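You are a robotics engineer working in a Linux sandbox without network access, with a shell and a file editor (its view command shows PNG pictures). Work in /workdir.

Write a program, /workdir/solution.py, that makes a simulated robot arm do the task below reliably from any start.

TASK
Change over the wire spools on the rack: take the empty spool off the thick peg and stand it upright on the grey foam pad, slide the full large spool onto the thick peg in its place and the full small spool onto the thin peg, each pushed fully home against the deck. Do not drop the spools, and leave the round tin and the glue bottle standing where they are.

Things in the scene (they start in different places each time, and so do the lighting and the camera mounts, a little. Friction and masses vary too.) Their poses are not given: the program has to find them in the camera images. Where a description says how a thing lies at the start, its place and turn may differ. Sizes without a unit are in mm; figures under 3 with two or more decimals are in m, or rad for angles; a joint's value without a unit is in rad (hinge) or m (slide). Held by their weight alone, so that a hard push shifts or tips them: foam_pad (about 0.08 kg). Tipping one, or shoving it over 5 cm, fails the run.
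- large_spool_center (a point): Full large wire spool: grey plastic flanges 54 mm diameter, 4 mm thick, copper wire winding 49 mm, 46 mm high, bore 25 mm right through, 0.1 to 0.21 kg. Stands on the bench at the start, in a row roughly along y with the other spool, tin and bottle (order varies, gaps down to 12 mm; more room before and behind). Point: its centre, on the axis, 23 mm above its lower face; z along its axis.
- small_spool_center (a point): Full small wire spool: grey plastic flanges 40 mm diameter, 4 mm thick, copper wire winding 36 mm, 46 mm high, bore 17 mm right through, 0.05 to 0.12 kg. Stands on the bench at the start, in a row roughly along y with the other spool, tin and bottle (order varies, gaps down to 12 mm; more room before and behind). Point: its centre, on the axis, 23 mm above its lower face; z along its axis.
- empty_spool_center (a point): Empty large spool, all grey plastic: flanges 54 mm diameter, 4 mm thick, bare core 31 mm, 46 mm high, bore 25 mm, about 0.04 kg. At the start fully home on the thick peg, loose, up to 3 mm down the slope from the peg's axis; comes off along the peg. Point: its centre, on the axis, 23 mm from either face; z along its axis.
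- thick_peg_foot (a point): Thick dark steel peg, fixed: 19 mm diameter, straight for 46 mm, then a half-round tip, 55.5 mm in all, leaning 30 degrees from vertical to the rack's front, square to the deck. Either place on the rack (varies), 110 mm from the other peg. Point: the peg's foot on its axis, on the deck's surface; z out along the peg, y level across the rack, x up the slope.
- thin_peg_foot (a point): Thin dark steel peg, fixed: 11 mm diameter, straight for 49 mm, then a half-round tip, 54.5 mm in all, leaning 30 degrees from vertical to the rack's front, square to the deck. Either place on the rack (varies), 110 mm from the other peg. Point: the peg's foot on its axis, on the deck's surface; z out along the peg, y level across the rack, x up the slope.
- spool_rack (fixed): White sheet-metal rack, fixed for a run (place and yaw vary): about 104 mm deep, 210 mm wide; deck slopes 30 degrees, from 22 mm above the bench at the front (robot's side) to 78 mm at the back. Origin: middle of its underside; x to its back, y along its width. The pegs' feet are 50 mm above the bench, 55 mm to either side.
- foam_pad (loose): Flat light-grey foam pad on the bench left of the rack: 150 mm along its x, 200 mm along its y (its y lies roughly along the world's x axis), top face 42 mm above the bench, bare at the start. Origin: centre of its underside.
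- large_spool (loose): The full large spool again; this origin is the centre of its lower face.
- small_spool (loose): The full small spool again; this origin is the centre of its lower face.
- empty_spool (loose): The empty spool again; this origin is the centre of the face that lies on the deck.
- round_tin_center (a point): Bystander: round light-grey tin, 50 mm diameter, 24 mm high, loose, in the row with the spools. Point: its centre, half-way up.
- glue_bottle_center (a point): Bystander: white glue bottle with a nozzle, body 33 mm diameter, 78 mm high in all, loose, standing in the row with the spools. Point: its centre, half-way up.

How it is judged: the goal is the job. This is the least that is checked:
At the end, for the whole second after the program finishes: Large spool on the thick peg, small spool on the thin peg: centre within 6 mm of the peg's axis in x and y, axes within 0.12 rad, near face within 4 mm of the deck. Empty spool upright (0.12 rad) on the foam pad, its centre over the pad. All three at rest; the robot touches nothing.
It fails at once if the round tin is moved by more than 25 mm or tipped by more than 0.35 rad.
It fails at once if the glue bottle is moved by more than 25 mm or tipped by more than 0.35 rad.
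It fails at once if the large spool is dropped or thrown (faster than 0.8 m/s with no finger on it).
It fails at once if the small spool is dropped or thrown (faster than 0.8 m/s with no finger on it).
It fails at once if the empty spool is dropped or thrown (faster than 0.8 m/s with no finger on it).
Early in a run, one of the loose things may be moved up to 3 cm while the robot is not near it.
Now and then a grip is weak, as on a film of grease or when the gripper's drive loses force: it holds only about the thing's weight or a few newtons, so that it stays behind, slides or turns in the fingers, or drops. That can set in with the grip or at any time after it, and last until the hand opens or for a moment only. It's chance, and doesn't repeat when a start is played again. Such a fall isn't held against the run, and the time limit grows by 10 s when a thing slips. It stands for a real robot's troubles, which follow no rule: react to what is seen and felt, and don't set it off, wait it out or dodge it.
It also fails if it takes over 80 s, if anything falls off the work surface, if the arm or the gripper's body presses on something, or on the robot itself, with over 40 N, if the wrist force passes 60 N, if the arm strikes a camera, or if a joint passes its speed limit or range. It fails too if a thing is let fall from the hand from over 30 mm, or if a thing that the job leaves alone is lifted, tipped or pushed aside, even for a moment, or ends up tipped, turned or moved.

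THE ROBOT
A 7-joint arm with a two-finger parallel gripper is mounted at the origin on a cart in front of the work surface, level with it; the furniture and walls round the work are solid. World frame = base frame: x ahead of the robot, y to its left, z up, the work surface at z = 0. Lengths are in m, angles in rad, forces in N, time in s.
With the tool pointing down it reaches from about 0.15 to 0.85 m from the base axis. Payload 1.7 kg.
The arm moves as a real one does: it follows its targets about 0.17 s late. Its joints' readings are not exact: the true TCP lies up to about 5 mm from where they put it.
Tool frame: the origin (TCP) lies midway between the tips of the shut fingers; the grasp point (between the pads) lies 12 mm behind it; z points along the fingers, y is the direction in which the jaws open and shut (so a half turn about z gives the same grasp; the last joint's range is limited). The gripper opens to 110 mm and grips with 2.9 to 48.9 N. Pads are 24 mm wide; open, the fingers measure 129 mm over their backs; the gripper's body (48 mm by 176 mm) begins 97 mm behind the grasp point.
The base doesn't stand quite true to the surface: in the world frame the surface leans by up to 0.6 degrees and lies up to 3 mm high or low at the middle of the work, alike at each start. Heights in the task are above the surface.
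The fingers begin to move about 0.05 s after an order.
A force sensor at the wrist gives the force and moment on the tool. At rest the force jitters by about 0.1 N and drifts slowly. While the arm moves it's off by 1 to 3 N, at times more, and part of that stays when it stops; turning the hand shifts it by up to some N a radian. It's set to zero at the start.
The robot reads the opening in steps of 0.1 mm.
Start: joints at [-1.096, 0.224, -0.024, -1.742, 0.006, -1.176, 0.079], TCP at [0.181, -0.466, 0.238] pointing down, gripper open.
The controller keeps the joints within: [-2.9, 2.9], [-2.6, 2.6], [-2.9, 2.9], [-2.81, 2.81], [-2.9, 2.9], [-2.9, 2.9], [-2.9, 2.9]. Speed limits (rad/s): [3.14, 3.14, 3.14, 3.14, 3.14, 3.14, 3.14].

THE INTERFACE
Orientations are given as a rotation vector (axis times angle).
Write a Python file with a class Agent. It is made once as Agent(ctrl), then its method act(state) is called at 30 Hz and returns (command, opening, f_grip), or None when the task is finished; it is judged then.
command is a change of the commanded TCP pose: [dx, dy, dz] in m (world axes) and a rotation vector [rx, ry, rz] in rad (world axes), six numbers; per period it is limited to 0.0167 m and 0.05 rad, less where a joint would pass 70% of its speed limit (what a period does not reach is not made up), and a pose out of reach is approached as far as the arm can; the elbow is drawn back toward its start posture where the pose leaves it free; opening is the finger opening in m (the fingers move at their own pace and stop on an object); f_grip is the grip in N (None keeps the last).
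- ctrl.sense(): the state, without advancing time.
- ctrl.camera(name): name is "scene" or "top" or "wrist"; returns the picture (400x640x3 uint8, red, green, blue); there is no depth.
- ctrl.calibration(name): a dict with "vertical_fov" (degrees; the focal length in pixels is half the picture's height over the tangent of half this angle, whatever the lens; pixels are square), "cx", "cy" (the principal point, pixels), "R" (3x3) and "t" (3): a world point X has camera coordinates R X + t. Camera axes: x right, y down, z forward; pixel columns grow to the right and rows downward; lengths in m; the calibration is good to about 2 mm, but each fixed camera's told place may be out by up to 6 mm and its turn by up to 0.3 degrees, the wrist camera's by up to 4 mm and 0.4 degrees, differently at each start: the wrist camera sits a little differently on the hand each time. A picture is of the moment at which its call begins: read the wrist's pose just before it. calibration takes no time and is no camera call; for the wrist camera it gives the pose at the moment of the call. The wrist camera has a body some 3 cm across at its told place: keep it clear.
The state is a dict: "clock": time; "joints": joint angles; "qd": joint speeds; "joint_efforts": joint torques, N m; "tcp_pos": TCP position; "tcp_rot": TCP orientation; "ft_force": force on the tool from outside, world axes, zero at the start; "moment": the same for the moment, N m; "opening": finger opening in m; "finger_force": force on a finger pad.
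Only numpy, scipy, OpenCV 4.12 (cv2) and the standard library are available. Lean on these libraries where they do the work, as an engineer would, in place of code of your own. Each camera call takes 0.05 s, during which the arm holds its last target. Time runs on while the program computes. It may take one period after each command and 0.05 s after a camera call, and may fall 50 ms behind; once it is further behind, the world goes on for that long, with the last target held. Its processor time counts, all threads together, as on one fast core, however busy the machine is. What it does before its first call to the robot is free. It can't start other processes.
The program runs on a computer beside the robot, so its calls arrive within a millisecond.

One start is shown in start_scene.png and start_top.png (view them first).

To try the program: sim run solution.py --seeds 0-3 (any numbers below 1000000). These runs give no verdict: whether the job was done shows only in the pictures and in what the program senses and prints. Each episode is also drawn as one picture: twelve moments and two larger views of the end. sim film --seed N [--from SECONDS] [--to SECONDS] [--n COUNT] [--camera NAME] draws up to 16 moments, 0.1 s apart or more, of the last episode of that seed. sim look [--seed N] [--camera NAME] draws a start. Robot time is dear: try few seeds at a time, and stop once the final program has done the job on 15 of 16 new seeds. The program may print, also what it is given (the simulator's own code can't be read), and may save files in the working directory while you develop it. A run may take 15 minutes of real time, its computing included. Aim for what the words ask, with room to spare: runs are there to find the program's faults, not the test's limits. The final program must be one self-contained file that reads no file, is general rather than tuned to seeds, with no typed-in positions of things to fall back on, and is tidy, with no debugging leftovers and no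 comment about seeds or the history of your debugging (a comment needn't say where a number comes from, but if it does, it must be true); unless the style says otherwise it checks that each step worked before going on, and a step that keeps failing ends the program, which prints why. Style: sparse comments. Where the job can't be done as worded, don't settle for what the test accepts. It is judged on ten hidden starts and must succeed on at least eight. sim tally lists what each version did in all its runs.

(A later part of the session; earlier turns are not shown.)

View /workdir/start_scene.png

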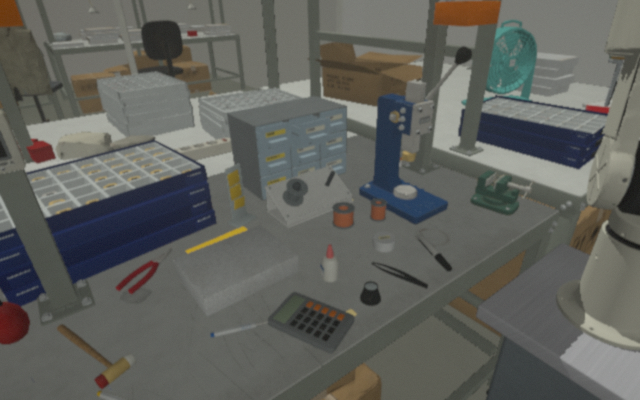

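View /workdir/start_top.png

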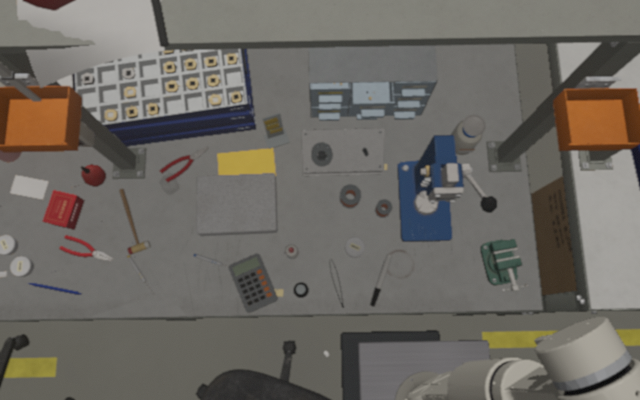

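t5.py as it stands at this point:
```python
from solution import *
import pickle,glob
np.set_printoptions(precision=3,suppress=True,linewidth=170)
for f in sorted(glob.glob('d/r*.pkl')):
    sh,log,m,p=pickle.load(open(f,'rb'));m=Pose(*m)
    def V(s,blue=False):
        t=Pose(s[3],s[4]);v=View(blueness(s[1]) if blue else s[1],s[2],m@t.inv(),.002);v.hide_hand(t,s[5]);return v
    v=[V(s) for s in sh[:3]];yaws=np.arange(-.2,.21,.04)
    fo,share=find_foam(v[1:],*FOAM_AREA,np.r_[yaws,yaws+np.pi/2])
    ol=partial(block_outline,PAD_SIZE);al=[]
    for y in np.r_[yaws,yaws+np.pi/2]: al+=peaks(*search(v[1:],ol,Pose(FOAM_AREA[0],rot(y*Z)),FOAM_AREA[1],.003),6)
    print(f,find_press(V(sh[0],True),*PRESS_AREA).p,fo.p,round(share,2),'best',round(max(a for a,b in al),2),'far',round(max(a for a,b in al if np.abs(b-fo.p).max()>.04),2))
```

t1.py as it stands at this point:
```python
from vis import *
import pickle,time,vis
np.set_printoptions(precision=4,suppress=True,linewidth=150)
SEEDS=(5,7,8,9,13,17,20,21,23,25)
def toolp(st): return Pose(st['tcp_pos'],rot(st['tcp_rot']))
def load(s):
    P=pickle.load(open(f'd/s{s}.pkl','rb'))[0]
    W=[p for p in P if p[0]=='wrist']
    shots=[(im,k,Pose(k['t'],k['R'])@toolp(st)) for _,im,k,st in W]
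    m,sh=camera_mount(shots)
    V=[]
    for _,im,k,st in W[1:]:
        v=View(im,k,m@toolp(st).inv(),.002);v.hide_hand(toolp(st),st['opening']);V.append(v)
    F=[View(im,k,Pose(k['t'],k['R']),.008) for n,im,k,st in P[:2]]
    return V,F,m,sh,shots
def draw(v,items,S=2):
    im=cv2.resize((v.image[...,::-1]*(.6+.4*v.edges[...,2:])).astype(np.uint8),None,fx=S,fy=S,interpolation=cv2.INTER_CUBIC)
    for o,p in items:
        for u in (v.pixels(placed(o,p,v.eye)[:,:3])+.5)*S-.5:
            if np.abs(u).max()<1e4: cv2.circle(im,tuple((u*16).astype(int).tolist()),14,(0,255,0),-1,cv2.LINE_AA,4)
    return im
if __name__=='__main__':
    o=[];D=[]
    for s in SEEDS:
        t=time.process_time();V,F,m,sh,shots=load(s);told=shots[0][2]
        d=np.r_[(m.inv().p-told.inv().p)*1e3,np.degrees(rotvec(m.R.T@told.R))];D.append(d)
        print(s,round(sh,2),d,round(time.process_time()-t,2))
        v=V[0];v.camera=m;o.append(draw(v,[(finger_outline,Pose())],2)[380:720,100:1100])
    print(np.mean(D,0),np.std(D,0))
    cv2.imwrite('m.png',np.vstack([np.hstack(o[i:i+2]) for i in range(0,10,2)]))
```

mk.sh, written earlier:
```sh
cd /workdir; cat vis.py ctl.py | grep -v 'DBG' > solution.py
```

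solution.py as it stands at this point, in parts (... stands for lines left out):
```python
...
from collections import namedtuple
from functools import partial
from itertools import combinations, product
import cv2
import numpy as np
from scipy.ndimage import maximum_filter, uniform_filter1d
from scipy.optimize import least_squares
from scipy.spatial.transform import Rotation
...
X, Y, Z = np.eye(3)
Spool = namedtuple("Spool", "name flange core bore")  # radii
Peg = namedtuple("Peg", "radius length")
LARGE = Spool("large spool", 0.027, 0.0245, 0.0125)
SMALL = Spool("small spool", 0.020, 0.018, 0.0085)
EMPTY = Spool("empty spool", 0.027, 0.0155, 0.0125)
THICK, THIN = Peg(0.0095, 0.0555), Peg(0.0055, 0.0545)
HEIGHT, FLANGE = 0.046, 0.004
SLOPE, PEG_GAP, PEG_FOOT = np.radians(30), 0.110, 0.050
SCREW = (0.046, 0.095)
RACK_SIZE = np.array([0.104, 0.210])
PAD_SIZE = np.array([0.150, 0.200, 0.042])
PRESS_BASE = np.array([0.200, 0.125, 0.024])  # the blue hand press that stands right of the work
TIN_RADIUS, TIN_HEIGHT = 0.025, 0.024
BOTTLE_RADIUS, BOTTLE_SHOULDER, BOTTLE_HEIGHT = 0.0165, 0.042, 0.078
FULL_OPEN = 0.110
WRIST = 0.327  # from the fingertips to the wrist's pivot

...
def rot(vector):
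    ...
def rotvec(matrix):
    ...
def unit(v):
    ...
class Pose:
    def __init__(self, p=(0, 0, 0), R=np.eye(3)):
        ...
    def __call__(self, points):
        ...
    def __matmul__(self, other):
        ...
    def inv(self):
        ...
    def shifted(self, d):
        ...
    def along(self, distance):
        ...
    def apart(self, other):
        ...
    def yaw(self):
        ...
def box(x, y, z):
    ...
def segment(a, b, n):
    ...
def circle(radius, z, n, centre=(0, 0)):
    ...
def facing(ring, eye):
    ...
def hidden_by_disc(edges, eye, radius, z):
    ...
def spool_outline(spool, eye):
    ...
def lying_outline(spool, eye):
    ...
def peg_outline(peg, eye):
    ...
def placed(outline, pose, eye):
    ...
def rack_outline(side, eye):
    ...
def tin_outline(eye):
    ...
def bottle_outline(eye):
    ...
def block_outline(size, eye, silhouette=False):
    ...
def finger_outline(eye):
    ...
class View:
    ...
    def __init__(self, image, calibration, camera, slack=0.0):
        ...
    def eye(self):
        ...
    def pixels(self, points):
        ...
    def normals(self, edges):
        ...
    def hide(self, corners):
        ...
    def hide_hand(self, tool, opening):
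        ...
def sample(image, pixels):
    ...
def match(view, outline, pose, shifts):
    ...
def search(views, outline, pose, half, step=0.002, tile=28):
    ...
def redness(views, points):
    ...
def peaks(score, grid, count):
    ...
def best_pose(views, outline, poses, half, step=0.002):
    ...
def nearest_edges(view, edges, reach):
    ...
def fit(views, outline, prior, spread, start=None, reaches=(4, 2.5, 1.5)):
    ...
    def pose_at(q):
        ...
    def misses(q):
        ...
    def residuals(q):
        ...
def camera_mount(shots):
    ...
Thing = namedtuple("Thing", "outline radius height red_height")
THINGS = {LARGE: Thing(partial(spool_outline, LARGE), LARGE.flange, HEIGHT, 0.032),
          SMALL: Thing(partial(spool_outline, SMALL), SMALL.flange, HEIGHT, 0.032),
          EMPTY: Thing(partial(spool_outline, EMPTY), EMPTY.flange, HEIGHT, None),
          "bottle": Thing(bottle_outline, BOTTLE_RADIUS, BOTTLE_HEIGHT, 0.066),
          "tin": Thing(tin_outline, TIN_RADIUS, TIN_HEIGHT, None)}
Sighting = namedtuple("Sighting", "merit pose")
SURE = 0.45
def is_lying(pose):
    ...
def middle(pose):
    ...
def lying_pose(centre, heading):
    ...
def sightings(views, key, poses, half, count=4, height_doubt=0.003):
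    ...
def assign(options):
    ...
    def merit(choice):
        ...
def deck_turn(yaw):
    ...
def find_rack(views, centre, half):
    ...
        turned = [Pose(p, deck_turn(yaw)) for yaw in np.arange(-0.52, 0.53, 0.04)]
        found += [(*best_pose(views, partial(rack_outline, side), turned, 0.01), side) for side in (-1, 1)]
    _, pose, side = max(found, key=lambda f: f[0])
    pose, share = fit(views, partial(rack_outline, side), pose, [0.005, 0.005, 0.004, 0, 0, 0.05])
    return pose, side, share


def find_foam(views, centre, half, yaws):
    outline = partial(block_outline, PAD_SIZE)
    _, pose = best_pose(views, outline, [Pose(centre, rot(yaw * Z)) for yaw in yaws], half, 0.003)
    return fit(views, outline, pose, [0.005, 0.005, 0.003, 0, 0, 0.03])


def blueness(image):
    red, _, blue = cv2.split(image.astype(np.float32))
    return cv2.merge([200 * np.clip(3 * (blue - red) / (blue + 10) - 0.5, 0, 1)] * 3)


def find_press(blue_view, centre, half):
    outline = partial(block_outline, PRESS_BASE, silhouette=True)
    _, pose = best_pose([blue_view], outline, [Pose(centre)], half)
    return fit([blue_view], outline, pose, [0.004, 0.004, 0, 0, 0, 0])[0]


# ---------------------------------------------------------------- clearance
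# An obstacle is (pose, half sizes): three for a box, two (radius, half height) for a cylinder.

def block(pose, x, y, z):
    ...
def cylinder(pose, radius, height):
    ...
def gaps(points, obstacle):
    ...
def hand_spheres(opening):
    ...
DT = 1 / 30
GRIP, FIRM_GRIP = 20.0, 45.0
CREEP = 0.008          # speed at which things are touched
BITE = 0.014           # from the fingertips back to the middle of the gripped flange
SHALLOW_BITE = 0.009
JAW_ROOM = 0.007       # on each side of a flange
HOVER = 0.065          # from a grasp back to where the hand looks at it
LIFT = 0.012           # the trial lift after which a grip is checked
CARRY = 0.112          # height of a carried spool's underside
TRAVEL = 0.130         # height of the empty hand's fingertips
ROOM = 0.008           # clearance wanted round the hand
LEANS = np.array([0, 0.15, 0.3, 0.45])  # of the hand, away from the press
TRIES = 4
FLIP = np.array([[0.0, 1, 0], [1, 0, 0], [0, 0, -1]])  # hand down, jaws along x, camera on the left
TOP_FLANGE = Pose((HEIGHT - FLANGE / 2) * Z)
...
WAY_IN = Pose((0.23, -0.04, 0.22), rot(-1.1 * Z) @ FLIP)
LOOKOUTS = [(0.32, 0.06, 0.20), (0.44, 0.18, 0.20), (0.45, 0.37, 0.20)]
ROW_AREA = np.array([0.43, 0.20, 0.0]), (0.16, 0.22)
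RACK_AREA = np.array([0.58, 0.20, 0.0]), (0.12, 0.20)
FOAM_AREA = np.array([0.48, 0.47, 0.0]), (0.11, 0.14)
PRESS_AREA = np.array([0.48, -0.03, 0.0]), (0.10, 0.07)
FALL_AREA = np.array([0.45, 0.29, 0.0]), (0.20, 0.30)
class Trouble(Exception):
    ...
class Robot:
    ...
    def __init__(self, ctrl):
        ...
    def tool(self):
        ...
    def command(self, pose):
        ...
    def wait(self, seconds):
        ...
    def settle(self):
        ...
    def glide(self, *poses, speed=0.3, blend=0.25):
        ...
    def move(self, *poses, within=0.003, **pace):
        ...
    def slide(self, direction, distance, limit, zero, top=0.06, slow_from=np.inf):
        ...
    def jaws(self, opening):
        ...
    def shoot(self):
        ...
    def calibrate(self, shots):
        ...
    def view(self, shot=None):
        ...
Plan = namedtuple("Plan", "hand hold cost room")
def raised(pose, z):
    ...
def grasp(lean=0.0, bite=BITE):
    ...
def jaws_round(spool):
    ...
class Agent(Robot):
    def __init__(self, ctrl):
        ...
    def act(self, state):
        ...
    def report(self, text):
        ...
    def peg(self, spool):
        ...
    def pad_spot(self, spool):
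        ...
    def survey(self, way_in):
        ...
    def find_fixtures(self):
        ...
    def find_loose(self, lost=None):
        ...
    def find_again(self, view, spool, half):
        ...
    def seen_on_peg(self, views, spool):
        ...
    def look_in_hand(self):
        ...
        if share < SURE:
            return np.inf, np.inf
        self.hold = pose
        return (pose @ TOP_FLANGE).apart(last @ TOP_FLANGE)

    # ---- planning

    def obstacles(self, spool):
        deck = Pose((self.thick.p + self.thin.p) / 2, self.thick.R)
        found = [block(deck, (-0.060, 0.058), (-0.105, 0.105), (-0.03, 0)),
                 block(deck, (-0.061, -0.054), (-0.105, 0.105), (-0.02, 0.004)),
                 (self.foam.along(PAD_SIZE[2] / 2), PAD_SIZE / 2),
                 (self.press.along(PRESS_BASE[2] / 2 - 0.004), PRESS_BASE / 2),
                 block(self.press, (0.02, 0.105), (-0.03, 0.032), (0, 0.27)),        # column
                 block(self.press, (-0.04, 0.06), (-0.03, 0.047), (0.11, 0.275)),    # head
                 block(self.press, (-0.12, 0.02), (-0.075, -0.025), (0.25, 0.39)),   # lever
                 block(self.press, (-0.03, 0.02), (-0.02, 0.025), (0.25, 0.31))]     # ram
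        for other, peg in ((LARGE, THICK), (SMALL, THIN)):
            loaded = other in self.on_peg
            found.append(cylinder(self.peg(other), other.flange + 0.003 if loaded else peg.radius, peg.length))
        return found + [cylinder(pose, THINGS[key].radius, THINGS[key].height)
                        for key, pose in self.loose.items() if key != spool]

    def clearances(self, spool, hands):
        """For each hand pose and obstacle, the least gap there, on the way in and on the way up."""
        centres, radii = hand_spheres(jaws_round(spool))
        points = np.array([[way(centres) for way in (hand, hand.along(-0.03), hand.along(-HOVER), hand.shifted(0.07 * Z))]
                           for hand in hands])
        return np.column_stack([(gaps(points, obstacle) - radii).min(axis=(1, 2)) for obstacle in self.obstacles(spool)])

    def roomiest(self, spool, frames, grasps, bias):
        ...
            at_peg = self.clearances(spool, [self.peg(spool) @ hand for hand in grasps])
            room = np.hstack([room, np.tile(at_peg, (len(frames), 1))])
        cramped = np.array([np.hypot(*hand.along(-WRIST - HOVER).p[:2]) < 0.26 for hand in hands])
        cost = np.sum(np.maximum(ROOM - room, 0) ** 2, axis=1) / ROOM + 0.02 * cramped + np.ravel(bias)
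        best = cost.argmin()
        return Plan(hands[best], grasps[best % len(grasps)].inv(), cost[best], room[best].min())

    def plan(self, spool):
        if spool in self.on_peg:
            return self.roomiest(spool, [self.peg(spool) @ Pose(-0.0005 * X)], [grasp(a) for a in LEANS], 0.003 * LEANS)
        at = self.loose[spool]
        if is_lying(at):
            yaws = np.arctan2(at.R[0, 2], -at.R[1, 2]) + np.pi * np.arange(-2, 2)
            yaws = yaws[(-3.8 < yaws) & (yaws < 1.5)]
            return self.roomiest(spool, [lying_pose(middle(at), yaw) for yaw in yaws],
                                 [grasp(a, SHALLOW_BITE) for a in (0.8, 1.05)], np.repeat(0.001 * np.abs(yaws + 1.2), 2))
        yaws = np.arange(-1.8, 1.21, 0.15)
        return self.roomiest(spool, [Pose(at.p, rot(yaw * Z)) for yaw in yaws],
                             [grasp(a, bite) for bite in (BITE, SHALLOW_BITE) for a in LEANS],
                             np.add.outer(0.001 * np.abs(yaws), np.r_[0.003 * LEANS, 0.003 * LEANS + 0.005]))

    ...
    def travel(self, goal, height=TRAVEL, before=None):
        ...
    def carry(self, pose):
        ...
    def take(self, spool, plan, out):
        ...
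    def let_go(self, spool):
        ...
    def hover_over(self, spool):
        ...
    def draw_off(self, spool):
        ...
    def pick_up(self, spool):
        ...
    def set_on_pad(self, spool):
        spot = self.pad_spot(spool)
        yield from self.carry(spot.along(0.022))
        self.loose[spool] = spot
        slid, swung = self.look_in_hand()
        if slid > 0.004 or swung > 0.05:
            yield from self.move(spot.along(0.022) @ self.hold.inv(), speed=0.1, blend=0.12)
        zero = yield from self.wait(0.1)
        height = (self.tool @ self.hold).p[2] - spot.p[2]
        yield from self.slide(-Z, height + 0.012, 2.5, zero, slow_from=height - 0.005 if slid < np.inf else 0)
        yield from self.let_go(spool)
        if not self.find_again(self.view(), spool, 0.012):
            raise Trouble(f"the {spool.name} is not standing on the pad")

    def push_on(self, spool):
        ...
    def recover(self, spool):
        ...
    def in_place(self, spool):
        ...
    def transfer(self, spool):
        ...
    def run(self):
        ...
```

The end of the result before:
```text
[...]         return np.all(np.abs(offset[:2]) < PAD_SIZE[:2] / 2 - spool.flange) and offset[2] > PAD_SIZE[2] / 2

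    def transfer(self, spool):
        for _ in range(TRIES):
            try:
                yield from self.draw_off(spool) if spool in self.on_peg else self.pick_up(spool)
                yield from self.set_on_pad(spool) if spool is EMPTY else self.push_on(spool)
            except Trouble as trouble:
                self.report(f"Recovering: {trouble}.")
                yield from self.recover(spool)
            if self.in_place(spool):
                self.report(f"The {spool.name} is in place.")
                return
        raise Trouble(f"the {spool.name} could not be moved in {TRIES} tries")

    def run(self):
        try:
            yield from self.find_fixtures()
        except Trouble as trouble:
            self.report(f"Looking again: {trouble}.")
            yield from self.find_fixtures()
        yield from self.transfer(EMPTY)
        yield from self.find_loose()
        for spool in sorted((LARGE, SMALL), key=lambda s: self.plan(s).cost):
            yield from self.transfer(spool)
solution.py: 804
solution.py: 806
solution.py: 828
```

```bash
cd /workdir; python3 - <<'E'
s=open('vis.py').read()
a=s.index("def find_foam");b=s.index("def blueness")
s=s[:a]+'''def find_foam(views, centre, half, yaws):
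    """The pad's pose and the share of its outline seen.  Shadow edges compete, so several places are tried."""
    outline = partial(block_outline, PAD_SIZE)
    turns = [rot(yaw * Z) for yaw in yaws]
    scores, grids = zip(*(search(views, outline, Pose(centre, turn), half, 0.003) for turn in turns))
    best, found = np.argmax(scores, axis=0), []
    for value, p in peaks(np.max(scores, axis=0), grids[0], 5):
        turn = turns[best[np.all(grids[0] == p, axis=-1)][0]]
        pose, share = fit(views, outline, Pose(p, turn), [0.005, 0.005, 0.003, 0, 0, 0.03])
        found.append((value + share, pose, share))
    print("DBG", [(round(float(f[0]),2), round(float(np.abs(f[1].p-found[0][1].p).max()),3)) for f in found])
    return max(found, key=lambda f: f[0])[1:]


'''+s[b:]
open('vis.py','w').write(s)
s=open('ctl.py').read()
s=s.replace("(-0.03, 0.032)","(-0.03, 0.036)").replace("(-0.03, 0.047)","(-0.03, 0.051)").replace("(-0.075, -0.025)","(-0.075, -0.021)").replace("(-0.02, 0.025), (0.25","(-0.02, 0.029), (0.25")
s=s.replace("(-0.105, 0.105), (-0.03, 0)),","(-0.105, 0.105), (-0.03, 0)),").replace("(-0.105, 0.105), (-0.02, 0.004)),","(-0.105, 0.105), (-0.02, 0.004)),     # front lip")
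s=s.replace('''        yield from self.slide(-Z, height + 0.012, 2.5, zero, slow_from=height - 0.005 if slid < np.inf else 0)
''','''        felt = yield from self.slide(-Z, height + 0.012, 2.5, zero, slow_from=height - 0.005 if slid < np.inf else 0)
        # Under a weak grip the pad is not felt, but it pushes the spool up between the fingers.
        if not felt and self.look_in_hand()[0] < 0.003:
            raise Trouble(f"nothing supports the {spool.name}")
''')
s=s.replace("def obstacles(self, spool):\n",'def obstacles(self, spool):\n        """Everything but the spool itself, with some margin round the tall parts of the press."""\n')
s=s.replace('''        points = np.array([[way(centres) for way in (hand, hand.along(-0.03), hand.along(-HOVER), hand.shifted(0.07 * Z))]
                           for hand in hands])
        return np.column_stack([(gaps(points, obstacle) - radii).min(axis=(1, 2)) for obstacle in self.obstacles(spool)])''','''        ways = [(hand, hand.along(-0.03), hand.along(-HOVER), hand.shifted(0.07 * Z)) for hand in hands]
        points = np.array([[pose(centres) for pose in way] for way in ways])
        return np.column_stack([(gaps(points, thing) - radii).min(axis=(1, 2)) for thing in self.obstacles(spool)])''')
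s=s.replace('''[grasp(a, SHALLOW_BITE) for a in (0.8, 1.05)], np.repeat''','''[grasp(a, SHALLOW_BITE) for a in (0.8, 1.05)],
                                 np.repeat''')
s=s.replace("    def plan(self, spool):\n",'    def plan(self, spool):\n        """The best grasp; where there is room, an upright hand with its jaws along x is preferred."""\n')
s=s.replace("        cramped = ","        # The arm cannot fold its wrist close to its base.\n        cramped = ")
open('ctl.py','w').write(s)
s=open('vis.py').read()
s=s.replace("RACK_SIZE = np.array([0.104, 0.210])\n","").replace("SCREW = (0.046, 0.095)","SCREW = (0.046, 0.095)  # the deck's four screws, from its middle")
open('vis.py','w').write(s)
E
cat vis.py ctl.py > solution.py; python3 t5.py | cut -c1-130; cat > t6.py <<'E'
from t1 import *
for s in SEEDS:
    V,F,m,sh,shots=load(s);yaws=np.arange(-.2,.21,.04);p,sh=find_foam(V[1:],np.array([.48,.47,0]),(.11,.14),np.r_[yaws,yaws+np.pi/2]);print(s,p.p,sh)
E
python3 t6.py; bash mk.sh; wc -l solution.py; grep -c '^def \|^class ' solution.py; grep '^def \|^class ' solution.py | sort | uniq -d; sed -n '1,/^# -* robot/p' solution.py
```

```text
DBG [(1.18, 0.0), (0.82, 0.055), (0.8, 0.025), (0.61, 0.094), (0.79, 0.022)]
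d/r1.pkl [ 0.496 -0.026  0.   ] [ 0.482  0.472 -0.003] 0.78 best 0.41 far 0.32
DBG [(0.86, 0.0), (0.7, 0.026), (0.96, 0.042), (0.66, 0.034), (0.76, 0.025)]
d/r13.pkl [ 0.495 -0.025  0.   ] [ 0.497  0.518 -0.003] 0.71 best 0.31 far 0.31
DBG [(1.01, 0.0), (0.77, 0.025), (0.75, 0.025), (0.68, 0.082), (0.55, 0.063)]
d/r20.pkl [ 0.496 -0.025  0.   ] [ 0.486  0.467 -0.002] 0.65 best 0.35 far 0.22
DBG [(1.11, 0.0), (0.96, 0.054), (0.88, 0.022), (0.7, 0.08), (0.65, 0.082)]
d/r21.pkl [ 0.495 -0.024  0.   ] [ 0.521  0.417 -0.003] 0.7 best 0.41 far 0.38
DBG [(0.89, 0.0), (0.71, 0.027), (0.66, 0.033), (0.52, 0.041), (0.44, 0.041)]
d/r23.pkl [ 0.495 -0.024  0.   ] [ 0.514  0.421 -0.009] 0.59 best 0.3 far 0.22
DBG [(1.32, 0.0), (0.82, 0.034), (0.64, 0.028), (0.65, 0.044), (0.74, 0.043)]
d/r24.pkl [ 0.494 -0.024  0.   ] [ 0.488  0.384 -0.002] 0.82 best 0.5 far 0.27
DBG [(0.84, 0.0), (0.74, 0.031), (0.59, 0.025), (0.53, 0.021), (0.84, 0.059)]
d/r25.pkl [ 0.495 -0.024  0.   ] [ 0.511  0.5   -0.003] 0.66 best 0.28 far 0.28
DBG [(1.18, 0.0), (0.7, 0.045), (0.75, 0.028), (0.89, 0.094), (0.64, 0.03)]
d/r5.pkl [ 0.495 -0.025  0.   ] [ 0.488  0.396 -0.003] 0.75 best 0.43 far 0.28
DBG [(0.95, 0.0), (0.67, 0.023), (0.66, 0.077), (0.68, 0.201), (0.67, 0.115)]
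d/r7.pkl [ 0.495 -0.024  0.   ] [ 0.516  0.398 -0.001] 0.59 best 0.36 far 0.27
DBG [(1.14, 0.0), (0.78, 0.024), (0.79, 0.028), (0.8, 0.084), (0.64, 0.048)]
d/r9.pkl [ 0.496 -0.026  0.   ] [ 0.535  0.409 -0.002] 0.73 best 0.41 far 0.26
DBG [(1.3, 0.0), (0.75, 0.041), (0.57, 0.07), (0.71, 0.025), (0.7, 0.198)]
5 [ 0.4882  0.3954 -0.0024] 0.8705882352941177
DBG [(1.21, 0.0), (1.07, 0.197), (0.6, 0.043), (0.76, 0.179), (0.78, 0.197)]
7 [ 0.5166  0.4016 -0.0025] 0.7294117647058823
DBG [(1.16, 0.0), (0.88, 0.025), (0.63, 0.03), (0.59, 0.038), (0.64, 0.062)]
8 [ 0.4907  0.4614 -0.0021] 0.6947368421052632
DBG [(1.16, 0.0), (0.76, 0.177), (0.65, 0.047), (0.69, 0.177), (0.58, 0.178)]
9 [ 0.5358  0.4072 -0.0027] 0.7682926829268293
DBG [(1.04, 0.0), (0.77, 0.027), (0.62, 0.035), (0.66, 0.062), (0.62, 0.048)]
13 [ 0.4965  0.4756 -0.0032] 0.7052631578947368
DBG [(1.07, 0.0), (0.84, 0.047), (0.96, 0.199), (0.84, 0.176), (0.65, 0.028)]
17 [ 0.5033  0.3809 -0.0028] 0.66
DBG [(1.12, 0.0), (0.81, 0.027), (0.64, 0.025), (0.65, 0.027), (0.66, 0.04)]
20 [ 0.4877  0.4652 -0.0057] 0.6947368421052632
DBG [(1.28, 0.0), (0.76, 0.031), (0.69, 0.054), (0.65, 0.046), (0.5, 0.173)]
21 [ 0.5206  0.4139 -0.0038] 0.8433734939759037
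DBG [(1.09, 0.0), (0.58, 0.044), (0.63, 0.021), (0.58, 0.028), (0.54, 0.062)]
23 [ 0.5111  0.4082 -0.0026] 0.6904761904761905
DBG [(0.95, 0.0), (0.78, 0.028), (0.77, 0.023), (0.78, 0.026), (0.61, 0.027)]
25 [ 0.5108  0.4514 -0.0041] 0.5368421052631579
1020 solution.py
48
"""Changes over the wire spools on the rack.

Things are found by matching their outlines to picture edges: a grid search
first, then a least-squares fit in close wrist-camera views.  Contacts are
made slowly and steered by the wrist force.
"""
from collections import namedtuple
from functools import partial
from itertools import combinations, product

import cv2
import numpy as np
from scipy.ndimage import maximum_filter, uniform_filter1d
from scipy.optimize import least_squares
from scipy.spatial.transform import Rotation

cv2.setNumThreads(1)

X, Y, Z = np.eye(3)
Spool = namedtuple("Spool", "name flange core bore")  # radii
Peg = namedtuple("Peg", "radius length")
LARGE = Spool("large spool", 0.027, 0.0245, 0.0125)
SMALL = Spool("small spool", 0.020, 0.018, 0.0085)
EMPTY = Spool("empty spool", 0.027, 0.0155, 0.0125)
THICK, THIN = Peg(0.0095, 0.0555), Peg(0.0055, 0.0545)
HEIGHT, FLANGE = 0.046, 0.004
SLOPE, PEG_GAP, PEG_FOOT = np.radians(30), 0.110, 0.050
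SCREW = (0.046, 0.095)  # the deck's four screws, from its middle
PAD_SIZE = np.array([0.150, 0.200, 0.042])
PRESS_BASE = np.array([0.200, 0.125, 0.024])  # the blue hand press that stands right of the work
TIN_RADIUS, TIN_HEIGHT = 0.025, 0.024
BOTTLE_RADIUS, BOTTLE_SHOULDER, BOTTLE_HEIGHT = 0.0165, 0.042, 0.078
FULL_OPEN = 0.110
WRIST = 0.327  # from the fingertips to the wrist's pivot


# ---------------------------------------------------------------- geometry

def rot(vector):
    return Rotation.from_rotvec(vector).as_matrix()


def rotvec(matrix):
    return Rotation.from_matrix(matrix).as_rotvec()


def unit(v):
    return v / (np.linalg.norm(v, axis=-1, keepdims=True) + 1e-12)


class Pose:
    def __init__(self, p=(0, 0, 0), R=np.eye(3)):
        self.p, self.R = np.array(p, float), R

    def __call__(self, points):
        return np.asarray(points) @ self.R.T + self.p

    def __matmul__(self, other):
        return Pose(self(other.p), self.R @ other.R)

    def inv(self):
        return Pose(-self.R.T @ self.p, self.R.T)

    def shifted(self, d):
        return Pose(self.p + d, self.R)

    def along(self, distance):
        return self.shifted(distance * self.R[:, 2])

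    def apart(self, other):
        """Distance and angle to another pose."""
        return np.linalg.norm(self.p - other.p), np.linalg.norm(rotvec(self.R @ other.R.T))

    @property
    def yaw(self):
        return np.arctan2(-self.R[0, 1], self.R[1, 1])


def box(x, y, z):
    return np.array([(a, b, c) for a in x for b in y for c in z])


# ---------------------------------------------------------------- outlines
# An outline maps the eye point to rows (point, tangent), in the thing's frame.

def segment(a, b, n):
    a, b = np.array(a, float), np.array(b, float)
    points = a + np.outer((np.arange(n) + 0.5) / n, b - a)
    return np.hstack([points, np.tile(unit(b - a), (n, 1))])


def circle(radius, z, n, centre=(0, 0)):
    a = np.arange(n) * 2 * np.pi / n
    c, s = np.cos(a), np.sin(a)
    return np.column_stack([centre[0] + radius * c, centre[1] + radius * s,
                            np.full(n, z), -s, c, np.zeros(n)])


def facing(ring, eye):
    return np.sum(ring[:, :2] * (eye[:2] - ring[:, :2]), axis=1) > 0


def hidden_by_disc(edges, eye, radius, z):
    points = edges[:, :3]
    share = (z - points[:, 2]) / (eye[2] - points[:, 2])
    crossing = points + share[:, None] * (eye - points)
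    return (share > 0) & (share < 1) & (np.hypot(*crossing[:, :2].T) < radius)


def spool_outline(spool, eye):
    """Origin at the centre of the lower face.  In pictures the flanges look a little slimmer than they are."""
    rim = circle(spool.flange - 0.0006, HEIGHT, 40)
    rim[facing(rim, eye), 2] -= FLANGE
    bore = circle(spool.bore + 0.0003, HEIGHT, 20)
    if spool is not EMPTY:
        bore[~facing(bore, eye), 2] -= FLANGE
    foot = circle(spool.flange - 0.0006, 0.0, 24)
    foot = foot[facing(foot, eye) & ~hidden_by_disc(foot, eye, spool.flange + 0.002, HEIGHT - FLANGE)]
    return np.vstack([rim, bore, foot])


def lying_outline(spool, eye):
    """A spool seen from its side, so that either end may be the nearer one."""
    if eye[2] < HEIGHT / 2:
        return lying_outline(spool, eye * (1, 1, -1) + HEIGHT * Z) * (1, 1, -1, 1, 1, -1) + np.r_[HEIGHT * Z, 0, 0, 0]
    ends = spool_outline(spool, eye)
    if eye[2] - HEIGHT < 0.4 * np.hypot(*eye[:2]):
        ends = ends[(np.hypot(*ends[:, :2].T) > spool.core) & facing(ends, eye)]
    side = spool.core * unit(np.cross(Z, eye))
    root = circle(spool.core, FLANGE, 24)
    barrel = np.vstack([root[facing(root, eye)]]
                       + [segment(s + 2 * FLANGE * Z, s + (HEIGHT - 2 * FLANGE) * Z, 14) for s in (-side, side)])
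    return np.vstack([ends, barrel[~hidden_by_disc(barrel, eye, spool.flange, HEIGHT - FLANGE)]])


def peg_outline(peg, eye):
    ball = (peg.length - peg.radius) * Z
    sight = unit(eye - ball)
    side = unit(np.cross(Z, sight))
    up = np.cross(sight, side)
    a = np.linspace(0, np.pi, 12)[:, None]
    tip = np.hstack([ball + peg.radius * (np.cos(a) * side + np.sin(a) * up),
                     np.cos(a) * up - np.sin(a) * side])
    foot = circle(peg.radius, 0.0, 12)
    flanks = [segment(s * peg.radius * side, ball + s * peg.radius * side, 8) for s in (-1, 1)]
    return np.vstack([tip, foot[facing(foot, eye)], *flanks])


def placed(outline, pose, eye):
    edges = outline(pose.inv()(eye))
    return np.hstack([pose(edges[:, :3]), edges[:, 3:] @ pose.R.T])


def rack_outline(side, eye):
    """The rack at the start, in the thick peg's frame; the thin peg is towards side * y."""
    thick = peg_outline(THICK, eye)
    parts = [thick[thick[:, 2] > HEIGHT],
             placed(partial(spool_outline, EMPTY), Pose(-0.0015 * X), eye),
             placed(partial(peg_outline, THIN), Pose(side * PEG_GAP * Y), eye)]
    parts += [circle(0.003, 0.001, 8, (x, side * PEG_GAP / 2 + y))
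              for x in (-SCREW[0], SCREW[0]) for y in (-SCREW[1], SCREW[1])]
    return np.vstack(parts)


def tin_outline(eye):
    foot = circle(TIN_RADIUS, 0.0, 24)
    return np.vstack([circle(TIN_RADIUS, TIN_HEIGHT, 40), foot[facing(foot, eye)]])


def bottle_outline(eye):
    foot = circle(BOTTLE_RADIUS, 0.0, 16)
    shoulder = circle(BOTTLE_RADIUS, BOTTLE_SHOULDER, 24)
    side = unit(np.cross(Z, eye))
    parts = [foot[facing(foot, eye)], shoulder[~facing(shoulder, eye)]]
    for s in (-side, side):
        parts += [segment(BOTTLE_RADIUS * s, BOTTLE_RADIUS * s + BOTTLE_SHOULDER * Z, 6),
                  segment(0.007 * s + 0.056 * Z, 0.003 * s + BOTTLE_HEIGHT * Z, 5)]
    return np.vstack(parts)


def block_outline(size, eye, silhouette=False):
    corners = np.array([(1, 1, 2), (-1, 1, 2), (-1, -1, 2), (1, -1, 2)]) * size / 2
    parts = []
    for a, b in zip(corners, np.roll(corners, 1, axis=0)):
        side_shows = np.dot((a + b)[:2], (eye - a)[:2]) > 0
        if side_shows:
            parts.append(segment(a * (1, 1, 0), b * (1, 1, 0), 14))
        if not (side_shows and silhouette):
            parts.append(segment(a, b, 14))
    return np.vstack(parts)


def finger_outline(eye):
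    """The black finger pads of the open hand, in the tool frame."""
    tip, half, root, thickness = -0.0025, 0.011, -0.0605, 0.003
    parts = []
    for s in (-1, 1):
        face, back = s * FULL_OPEN / 2, s * (FULL_OPEN / 2 + thickness)
        parts += [segment((half, face, tip), (-half, face, tip), 12),
                  segment((-half, face, tip), (-half, face, root), 16),
                  segment((half, back, tip), (half, back, root), 16),
                  segment((half, back, root), (-half, back, root), 12)]
    return np.vstack(parts)


# ---------------------------------------------------------------- vision

class View:
    """A picture, its edge maps and the transform from the world to its camera."""

    def __init__(self, image, calibration, camera, slack=0.0):
        self.image, self.camera, self.slack = image, camera, slack
        self.focal = float(image.shape[0] / 2 / np.tan(np.radians(calibration["vertical_fov"]) / 2))
        self.centre = np.float32([calibration["cx"], calibration["cy"]])
        self.smooth = cv2.GaussianBlur(image.astype(np.float32), (0, 0), 0.7)
        self.gx = cv2.Scharr(self.smooth, -1, 1, 0, scale=1 / 32)
        self.gy = cv2.Scharr(self.smooth, -1, 0, 1, scale=1 / 32)
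        r, g, b = cv2.split(self.smooth)
        self.red = cv2.dilate(np.clip((r - np.maximum(g, b)) / (r + 15) / 0.3 - 0.4, 0, 1), np.ones((7, 7)))
        mean = np.full((1, 3), 1 / 3, np.float32)
        xx, yy, xy = (cv2.transform(a * b, mean) for a, b in
                      ((self.gx, self.gx), (self.gy, self.gy), (self.gx, self.gy)))
        norm = xx + yy + (0.8 + 0.012 * cv2.transform(self.smooth, mean)) ** 2
        # Edge direction as a doubled angle (either side may be the lit one), then visibility.
        self.edges = cv2.GaussianBlur(
            cv2.merge([(xx - yy) / norm, 2 * xy / norm, np.ones_like(norm)]), (0, 0), 0.7)

    @property
    def eye(self):
        return self.camera.inv().p

    def pixels(self, points):
        c = self.camera(points)
        return c[..., :2] / np.maximum(c[..., 2:], 0.01) * self.focal + self.centre

    def normals(self, edges):
        t = unit(self.pixels(edges[:, :3] + 1e-4 * edges[:, 3:]) - self.pixels(edges[:, :3]))
        return np.column_stack([t[:, 1], -t[:, 0]])

    def hide(self, corners):
        hull = cv2.convexHull(self.pixels(corners).astype(np.int32))
        cv2.fillConvexPoly(self.edges, hull, (0, 0, 0))

    def hide_hand(self, tool, opening):
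        gap = opening / 2 - 0.001
        for s in (-1, 1):
            self.hide(tool(np.vstack([box((-0.013, 0.013), (s * gap, s * (gap + 0.009)), (0.001,)),
                                      box((-0.014, 0.014), (s * gap, s * (gap + 0.022)), (-0.1,))])))
        self.hide(tool(box((-0.016, 0.025), (-0.09, 0.09), (-0.12, -0.15))))


def sample(image, pixels):
    return cv2.remap(image, pixels.astype(np.float32), None, cv2.INTER_LINEAR)


def match(view, outline, pose, shifts):
    """Edge agreement and visible share of the outline, for each shift of the pose."""
    edges = placed(outline, pose, view.eye)
    nx, ny = view.normals(edges).T
    a, b = np.float32(shifts @ view.camera.R.T), np.float32(view.camera(edges[:, :3]))
    scale = view.focal / np.maximum(a[:, 2:] + b[:, 2], 0.01)
    u, v = ((a[:, i:i + 1] + b[:, i]) * scale + view.centre[i] for i in (0, 1))
    found = cv2.remap(view.edges, u, v, cv2.INTER_LINEAR)
    weights = np.zeros((len(edges), 3, 2), np.float32)
    weights[:, 0, 0], weights[:, 1, 0], weights[:, 2, 1] = nx * nx - ny * ny, 2 * nx * ny, 1
    return found.reshape(len(shifts), -1) @ weights.reshape(-1, 2) / len(edges)


def search(views, outline, pose, half, step=0.002, tile=28):
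    """Scores the pose shifted over a level grid; returns the scores and the positions."""
    xs, ys = (np.arange(-h, h + step / 2, step) for h in np.broadcast_to(half, 2))
    grid = pose.p + np.stack(np.meshgrid(xs, ys, [0.0], indexing="ij"), -1)[:, :, 0]
    agreement, seen = 0, 0.5
    for view in views:
        both = np.zeros((len(xs), len(ys), 2))
        for i, j in product(range(0, len(xs), tile), range(0, len(ys), tile)):
            part = grid[i:i + tile, j:j + tile]
            mean = part.mean(axis=(0, 1))
            both[i:i + tile, j:j + tile] = match(
                view, outline, Pose(mean, pose.R), part.reshape(-1, 3) - mean).reshape(*part.shape[:2], 2)
        score = both[..., 0]
        agreement += 0.4 * score + 0.6 * maximum_filter(score, 1 + 2 * round(view.slack / step))
        seen += both[..., 1]
    return agreement / seen, grid


def redness(views, points):
    """How red or copper-coloured the points look, from 0 to 1."""
    red, seen = 0, 0.1
    for view in views:
        pixels = view.pixels(points)
        visible = sample(view.edges, pixels)[..., 2]
        red, seen = red + visible * sample(view.red, pixels), seen + visible
    return red / seen


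def peaks(score, grid, count):
    tops = np.argwhere(score == maximum_filter(score, 9))
    tops = tops[np.argsort(-score[tuple(tops.T)])[:count]]
    return [(score[i, j], grid[i, j]) for i, j in tops]


def best_pose(views, outline, poses, half, step=0.002):
    found = []
    for pose in poses:
        score, p = peaks(*search(views, outline, pose, half, step), 1)[0]
        found.append((score, Pose(p, pose.R)))
    return max(found, key=lambda f: f[0])


def nearest_edges(view, edges, reach):
    """For each outline point: its normal, the edge pixel found along it, and a weight."""
    pixels, normals = view.pixels(edges[:, :3]), view.normals(edges)
    steps = np.arange(-reach - 1, reach + 1.1, 0.5)
    line = pixels[:, None] + steps[:, None] * normals[:, None]
    gx, gy = sample(view.gx, line), sample(view.gy, line)
    nx, ny = normals.T[:, :, None, None]
    across = np.linalg.norm(gx * nx + gy * ny, axis=2)
    along = np.linalg.norm(gx * ny - gy * nx, axis=2)
    left, middle, right = across[:, :-2], across[:, 1:-1], across[:, 2:]
    good = (middle >= left) & (middle > right) & (middle > np.maximum(1.5, 2 * along[:, 1:-1]))
    merit = good * np.sqrt(middle) * np.exp(-(steps[1:-1] / reach) ** 2)
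    rows, k = np.arange(len(edges)), merit.argmax(axis=1)
    a, b, c = left[rows, k], middle[rows, k], right[rows, k]
    offset = steps[k + 1] + np.clip(0.25 * (c - a) / np.maximum(2 * b - a - c, 1e-6), -0.5, 0.5)
    visible = sample(view.edges, line)[..., 2].min(axis=1) > 0.99
    weight = good[rows, k] * visible * b / (b + 3)
    return normals, pixels + offset[:, None] * normals, weight, visible


def fit(views, outline, prior, spread, start=None, reaches=(4, 2.5, 1.5)):
    """Fits a pose to the edges; spread is the prior's doubt in x, y, z and the turns about them.

    Returns the pose and the share of the visible outline that lies on an edge."""
    spread = np.array(spread, float)
    free = spread > 0

    def pose_at(q):
        d = np.zeros(6)
        d[free] = q * spread[free]
        return Pose(prior.p + d[:3], rot(d[3:]) @ prior.R)

    def misses(q):
        pose = pose_at(q)
        return np.concatenate([np.sum((view.pixels(pose(points)) - target) * normal, axis=1)
                               for view, points, normal, target, _, _ in pairs])

    def residuals(q):
        r = misses(q) / 0.5
        return np.concatenate([weights * np.sign(r) * np.sqrt(np.log1p(r * r)), q])

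    start = start or prior
    q = np.r_[start.p - prior.p, rotvec(start.R @ prior.R.T)][free] / spread[free]
    for reach in reaches:
        pose, pairs = pose_at(q), []
        for view in views:
            edges = placed(outline, pose, view.eye)
            pairs.append((view, pose.inv()(edges[:, :3]), *nearest_edges(view, edges, reach)))
        weights = np.concatenate([pair[4] for pair in pairs])
        q = least_squares(residuals, q, max_nfev=8, xtol=1e-3, ftol=1e-3).x
    visible = sum(pair[5].sum() for pair in pairs)
    return pose_at(q), np.sum((np.abs(misses(q)) < 1) & (weights > 0)) / max(visible, 30)


def camera_mount(shots):
    """The transform from tool to wrist camera, corrected by where the finger pads appear."""
    views = [View(image, calibration, told) for image, calibration, told in shots]
    told = views[0].camera
    pivot = Pose(views[0].eye)
    outline = partial(placed, finger_outline, pivot.inv())
    _, start = best_pose(views, outline, [pivot.along(z) for z in (-0.003, 0, 0.003)], 0.007, 0.0005)
    pose, share = fit(views, outline, pivot, [0.0025] * 3 + [0.004] * 3, start, (3, 2, 1.5))
    return told @ pose @ pivot.inv(), share


Thing = namedtuple("Thing", "outline radius height red_height")
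THINGS = {LARGE: Thing(partial(spool_outline, LARGE), LARGE.flange, HEIGHT, 0.032),
          SMALL: Thing(partial(spool_outline, SMALL), SMALL.flange, HEIGHT, 0.032),
          EMPTY: Thing(partial(spool_outline, EMPTY), EMPTY.flange, HEIGHT, None),
          "bottle": Thing(bottle_outline, BOTTLE_RADIUS, BOTTLE_HEIGHT, 0.066),
          "tin": Thing(tin_outline, TIN_RADIUS, TIN_HEIGHT, None)}
Sighting = namedtuple("Sighting", "merit pose")
SURE = 0.45


def is_lying(pose):
    return pose.R[2, 2] < 0.5


def middle(pose):
    return pose(HEIGHT / 2 * Z)


def lying_pose(centre, heading):
    """A spool on its side, its y axis up."""
    return Pose(centre, rot(heading * Z) @ rot(np.pi / 2 * X)).along(-HEIGHT / 2)


def sightings(views, key, poses, half, count=4, height_doubt=0.003):
    """The likeliest places of a thing round the given poses, best first."""
    thing, lying = THINGS[key], is_lying(poses[0])
    outline = partial(lying_outline, key) if lying else thing.outline
    places = []
    for pose in poses:
        score, grid = search(views, outline, pose, half, 0.003 if lying else 0.002)
        red = redness(views, grid + (thing.red_height or TIN_HEIGHT) * pose.R[:, 2])
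        score *= 0.6 + 0.4 * (red if thing.red_height else 1 - red)
        places += [(value, Pose(p, pose.R)) for value, p in peaks(score, grid, count)]
    found = []
    for value, pose in sorted(places, key=lambda place: -place[0])[:count]:
        pose, share = fit(views, outline, pose, [0.004, 0.004, height_doubt, 0, 0, 0.15 * lying])
        found.append(Sighting((value + share) / 2, pose))
    return sorted(found, key=lambda s: -s.merit)


def assign(options):
    """Picks a sighting for each thing so that no two overlap."""
    def merit(choice):
        spots = [(middle(s.pose)[:2], THINGS[key].radius) for key, s in zip(options, choice)]
        clashes = sum(np.hypot(*(a - b)) < ra + rb - 0.008 for (a, ra), (b, rb) in combinations(spots, 2))
        return sum(s.merit for s in choice) - clashes
    return dict(zip(options, max(product(*options.values()), key=merit)))


def deck_turn(yaw):
    return rot(yaw * Z) @ rot(-SLOPE * Y)


def find_rack(views, centre, half):
    """The thick peg's frame, the side of the thin peg and the share of the outline seen."""
    found = []
    spool = Pose(centre + PEG_FOOT * Z, deck_turn(0))
    for _, p in peaks(*search(views, THINGS[EMPTY].outline, spool, half), 2):
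        turned = [Pose(p, deck_turn(yaw)) for yaw in np.arange(-0.52, 0.53, 0.04)]
        found += [(*best_pose(views, partial(rack_outline, side), turned, 0.01), side) for side in (-1, 1)]
    _, pose, side = max(found, key=lambda f: f[0])
    pose, share = fit(views, partial(rack_outline, side), pose, [0.005, 0.005, 0.004, 0, 0, 0.05])
    return pose, side, share


def find_foam(views, centre, half, yaws):
    """The pad's pose and the share of its outline seen.  Shadow edges compete, so several places are tried."""
    outline = partial(block_outline, PAD_SIZE)
    turns = [rot(yaw * Z) for yaw in yaws]
    scores, grids = zip(*(search(views, outline, Pose(centre, turn), half, 0.003) for turn in turns))
    best, found = np.argmax(scores, axis=0), []
    for value, p in peaks(np.max(scores, axis=0), grids[0], 5):
        turn = turns[best[np.all(grids[0] == p, axis=-1)][0]]
        pose, share = fit(views, outline, Pose(p, turn), [0.005, 0.005, 0.003, 0, 0, 0.03])
        found.append((value + share, pose, share))
    return max(found, key=lambda f: f[0])[1:]


def blueness(image):
    red, _, blue = cv2.split(image.astype(np.float32))
    return cv2.merge([200 * np.clip(3 * (blue - red) / (blue + 10) - 0.5, 0, 1)] * 3)


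def find_press(blue_view, centre, half):
    outline = partial(block_outline, PRESS_BASE, silhouette=True)
    _, pose = best_pose([blue_view], outline, [Pose(centre)], half)
    return fit([blue_view], outline, pose, [0.004, 0.004, 0, 0, 0, 0])[0]


# ---------------------------------------------------------------- clearance
# An obstacle is (pose, half sizes): three for a box, two (radius, half height) for a cylinder.

def block(pose, x, y, z):
    corners = box(x, y, z)
    return pose @ Pose(corners.mean(axis=0)), np.ptp(corners, axis=0) / 2


def cylinder(pose, radius, height):
    return pose.along(height / 2), np.array([radius, height / 2])


def gaps(points, obstacle):
    pose, half = obstacle
    local = np.abs(pose.inv()(points))
    if len(half) == 2:
        local = np.stack([np.hypot(local[..., 0], local[..., 1]), local[..., 2]], axis=-1)
    excess = local - half
    return np.linalg.norm(np.maximum(excess, 0), axis=-1) + np.minimum(excess.max(axis=-1), 0)


def hand_spheres(opening):
    """Centres and radii, in the tool frame, of points and spheres that cover the hand and wrist."""
    across = opening / 2 + np.array([0, 0.010])
    fingers = box((-0.012, 0, 0.012), np.r_[-across, across], (0, -0.012, -0.025, -0.045))
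    body = box((-0.024, 0.024), np.linspace(-0.088, 0.088, 7), (-0.109, -0.15, -0.195))
    balls = np.array([(0, 0, -0.22, 0.025), (0, 0, -0.26, 0.03), (0, 0, -WRIST, 0.06), (0.072, 0.019, -0.179, 0.022)])
    centres = np.vstack([fingers, body, balls[:, :3]])
    return centres, np.r_[np.zeros(len(centres) - len(balls)), balls[:, 3]]


# ---------------------------------------------------------------- robot
```

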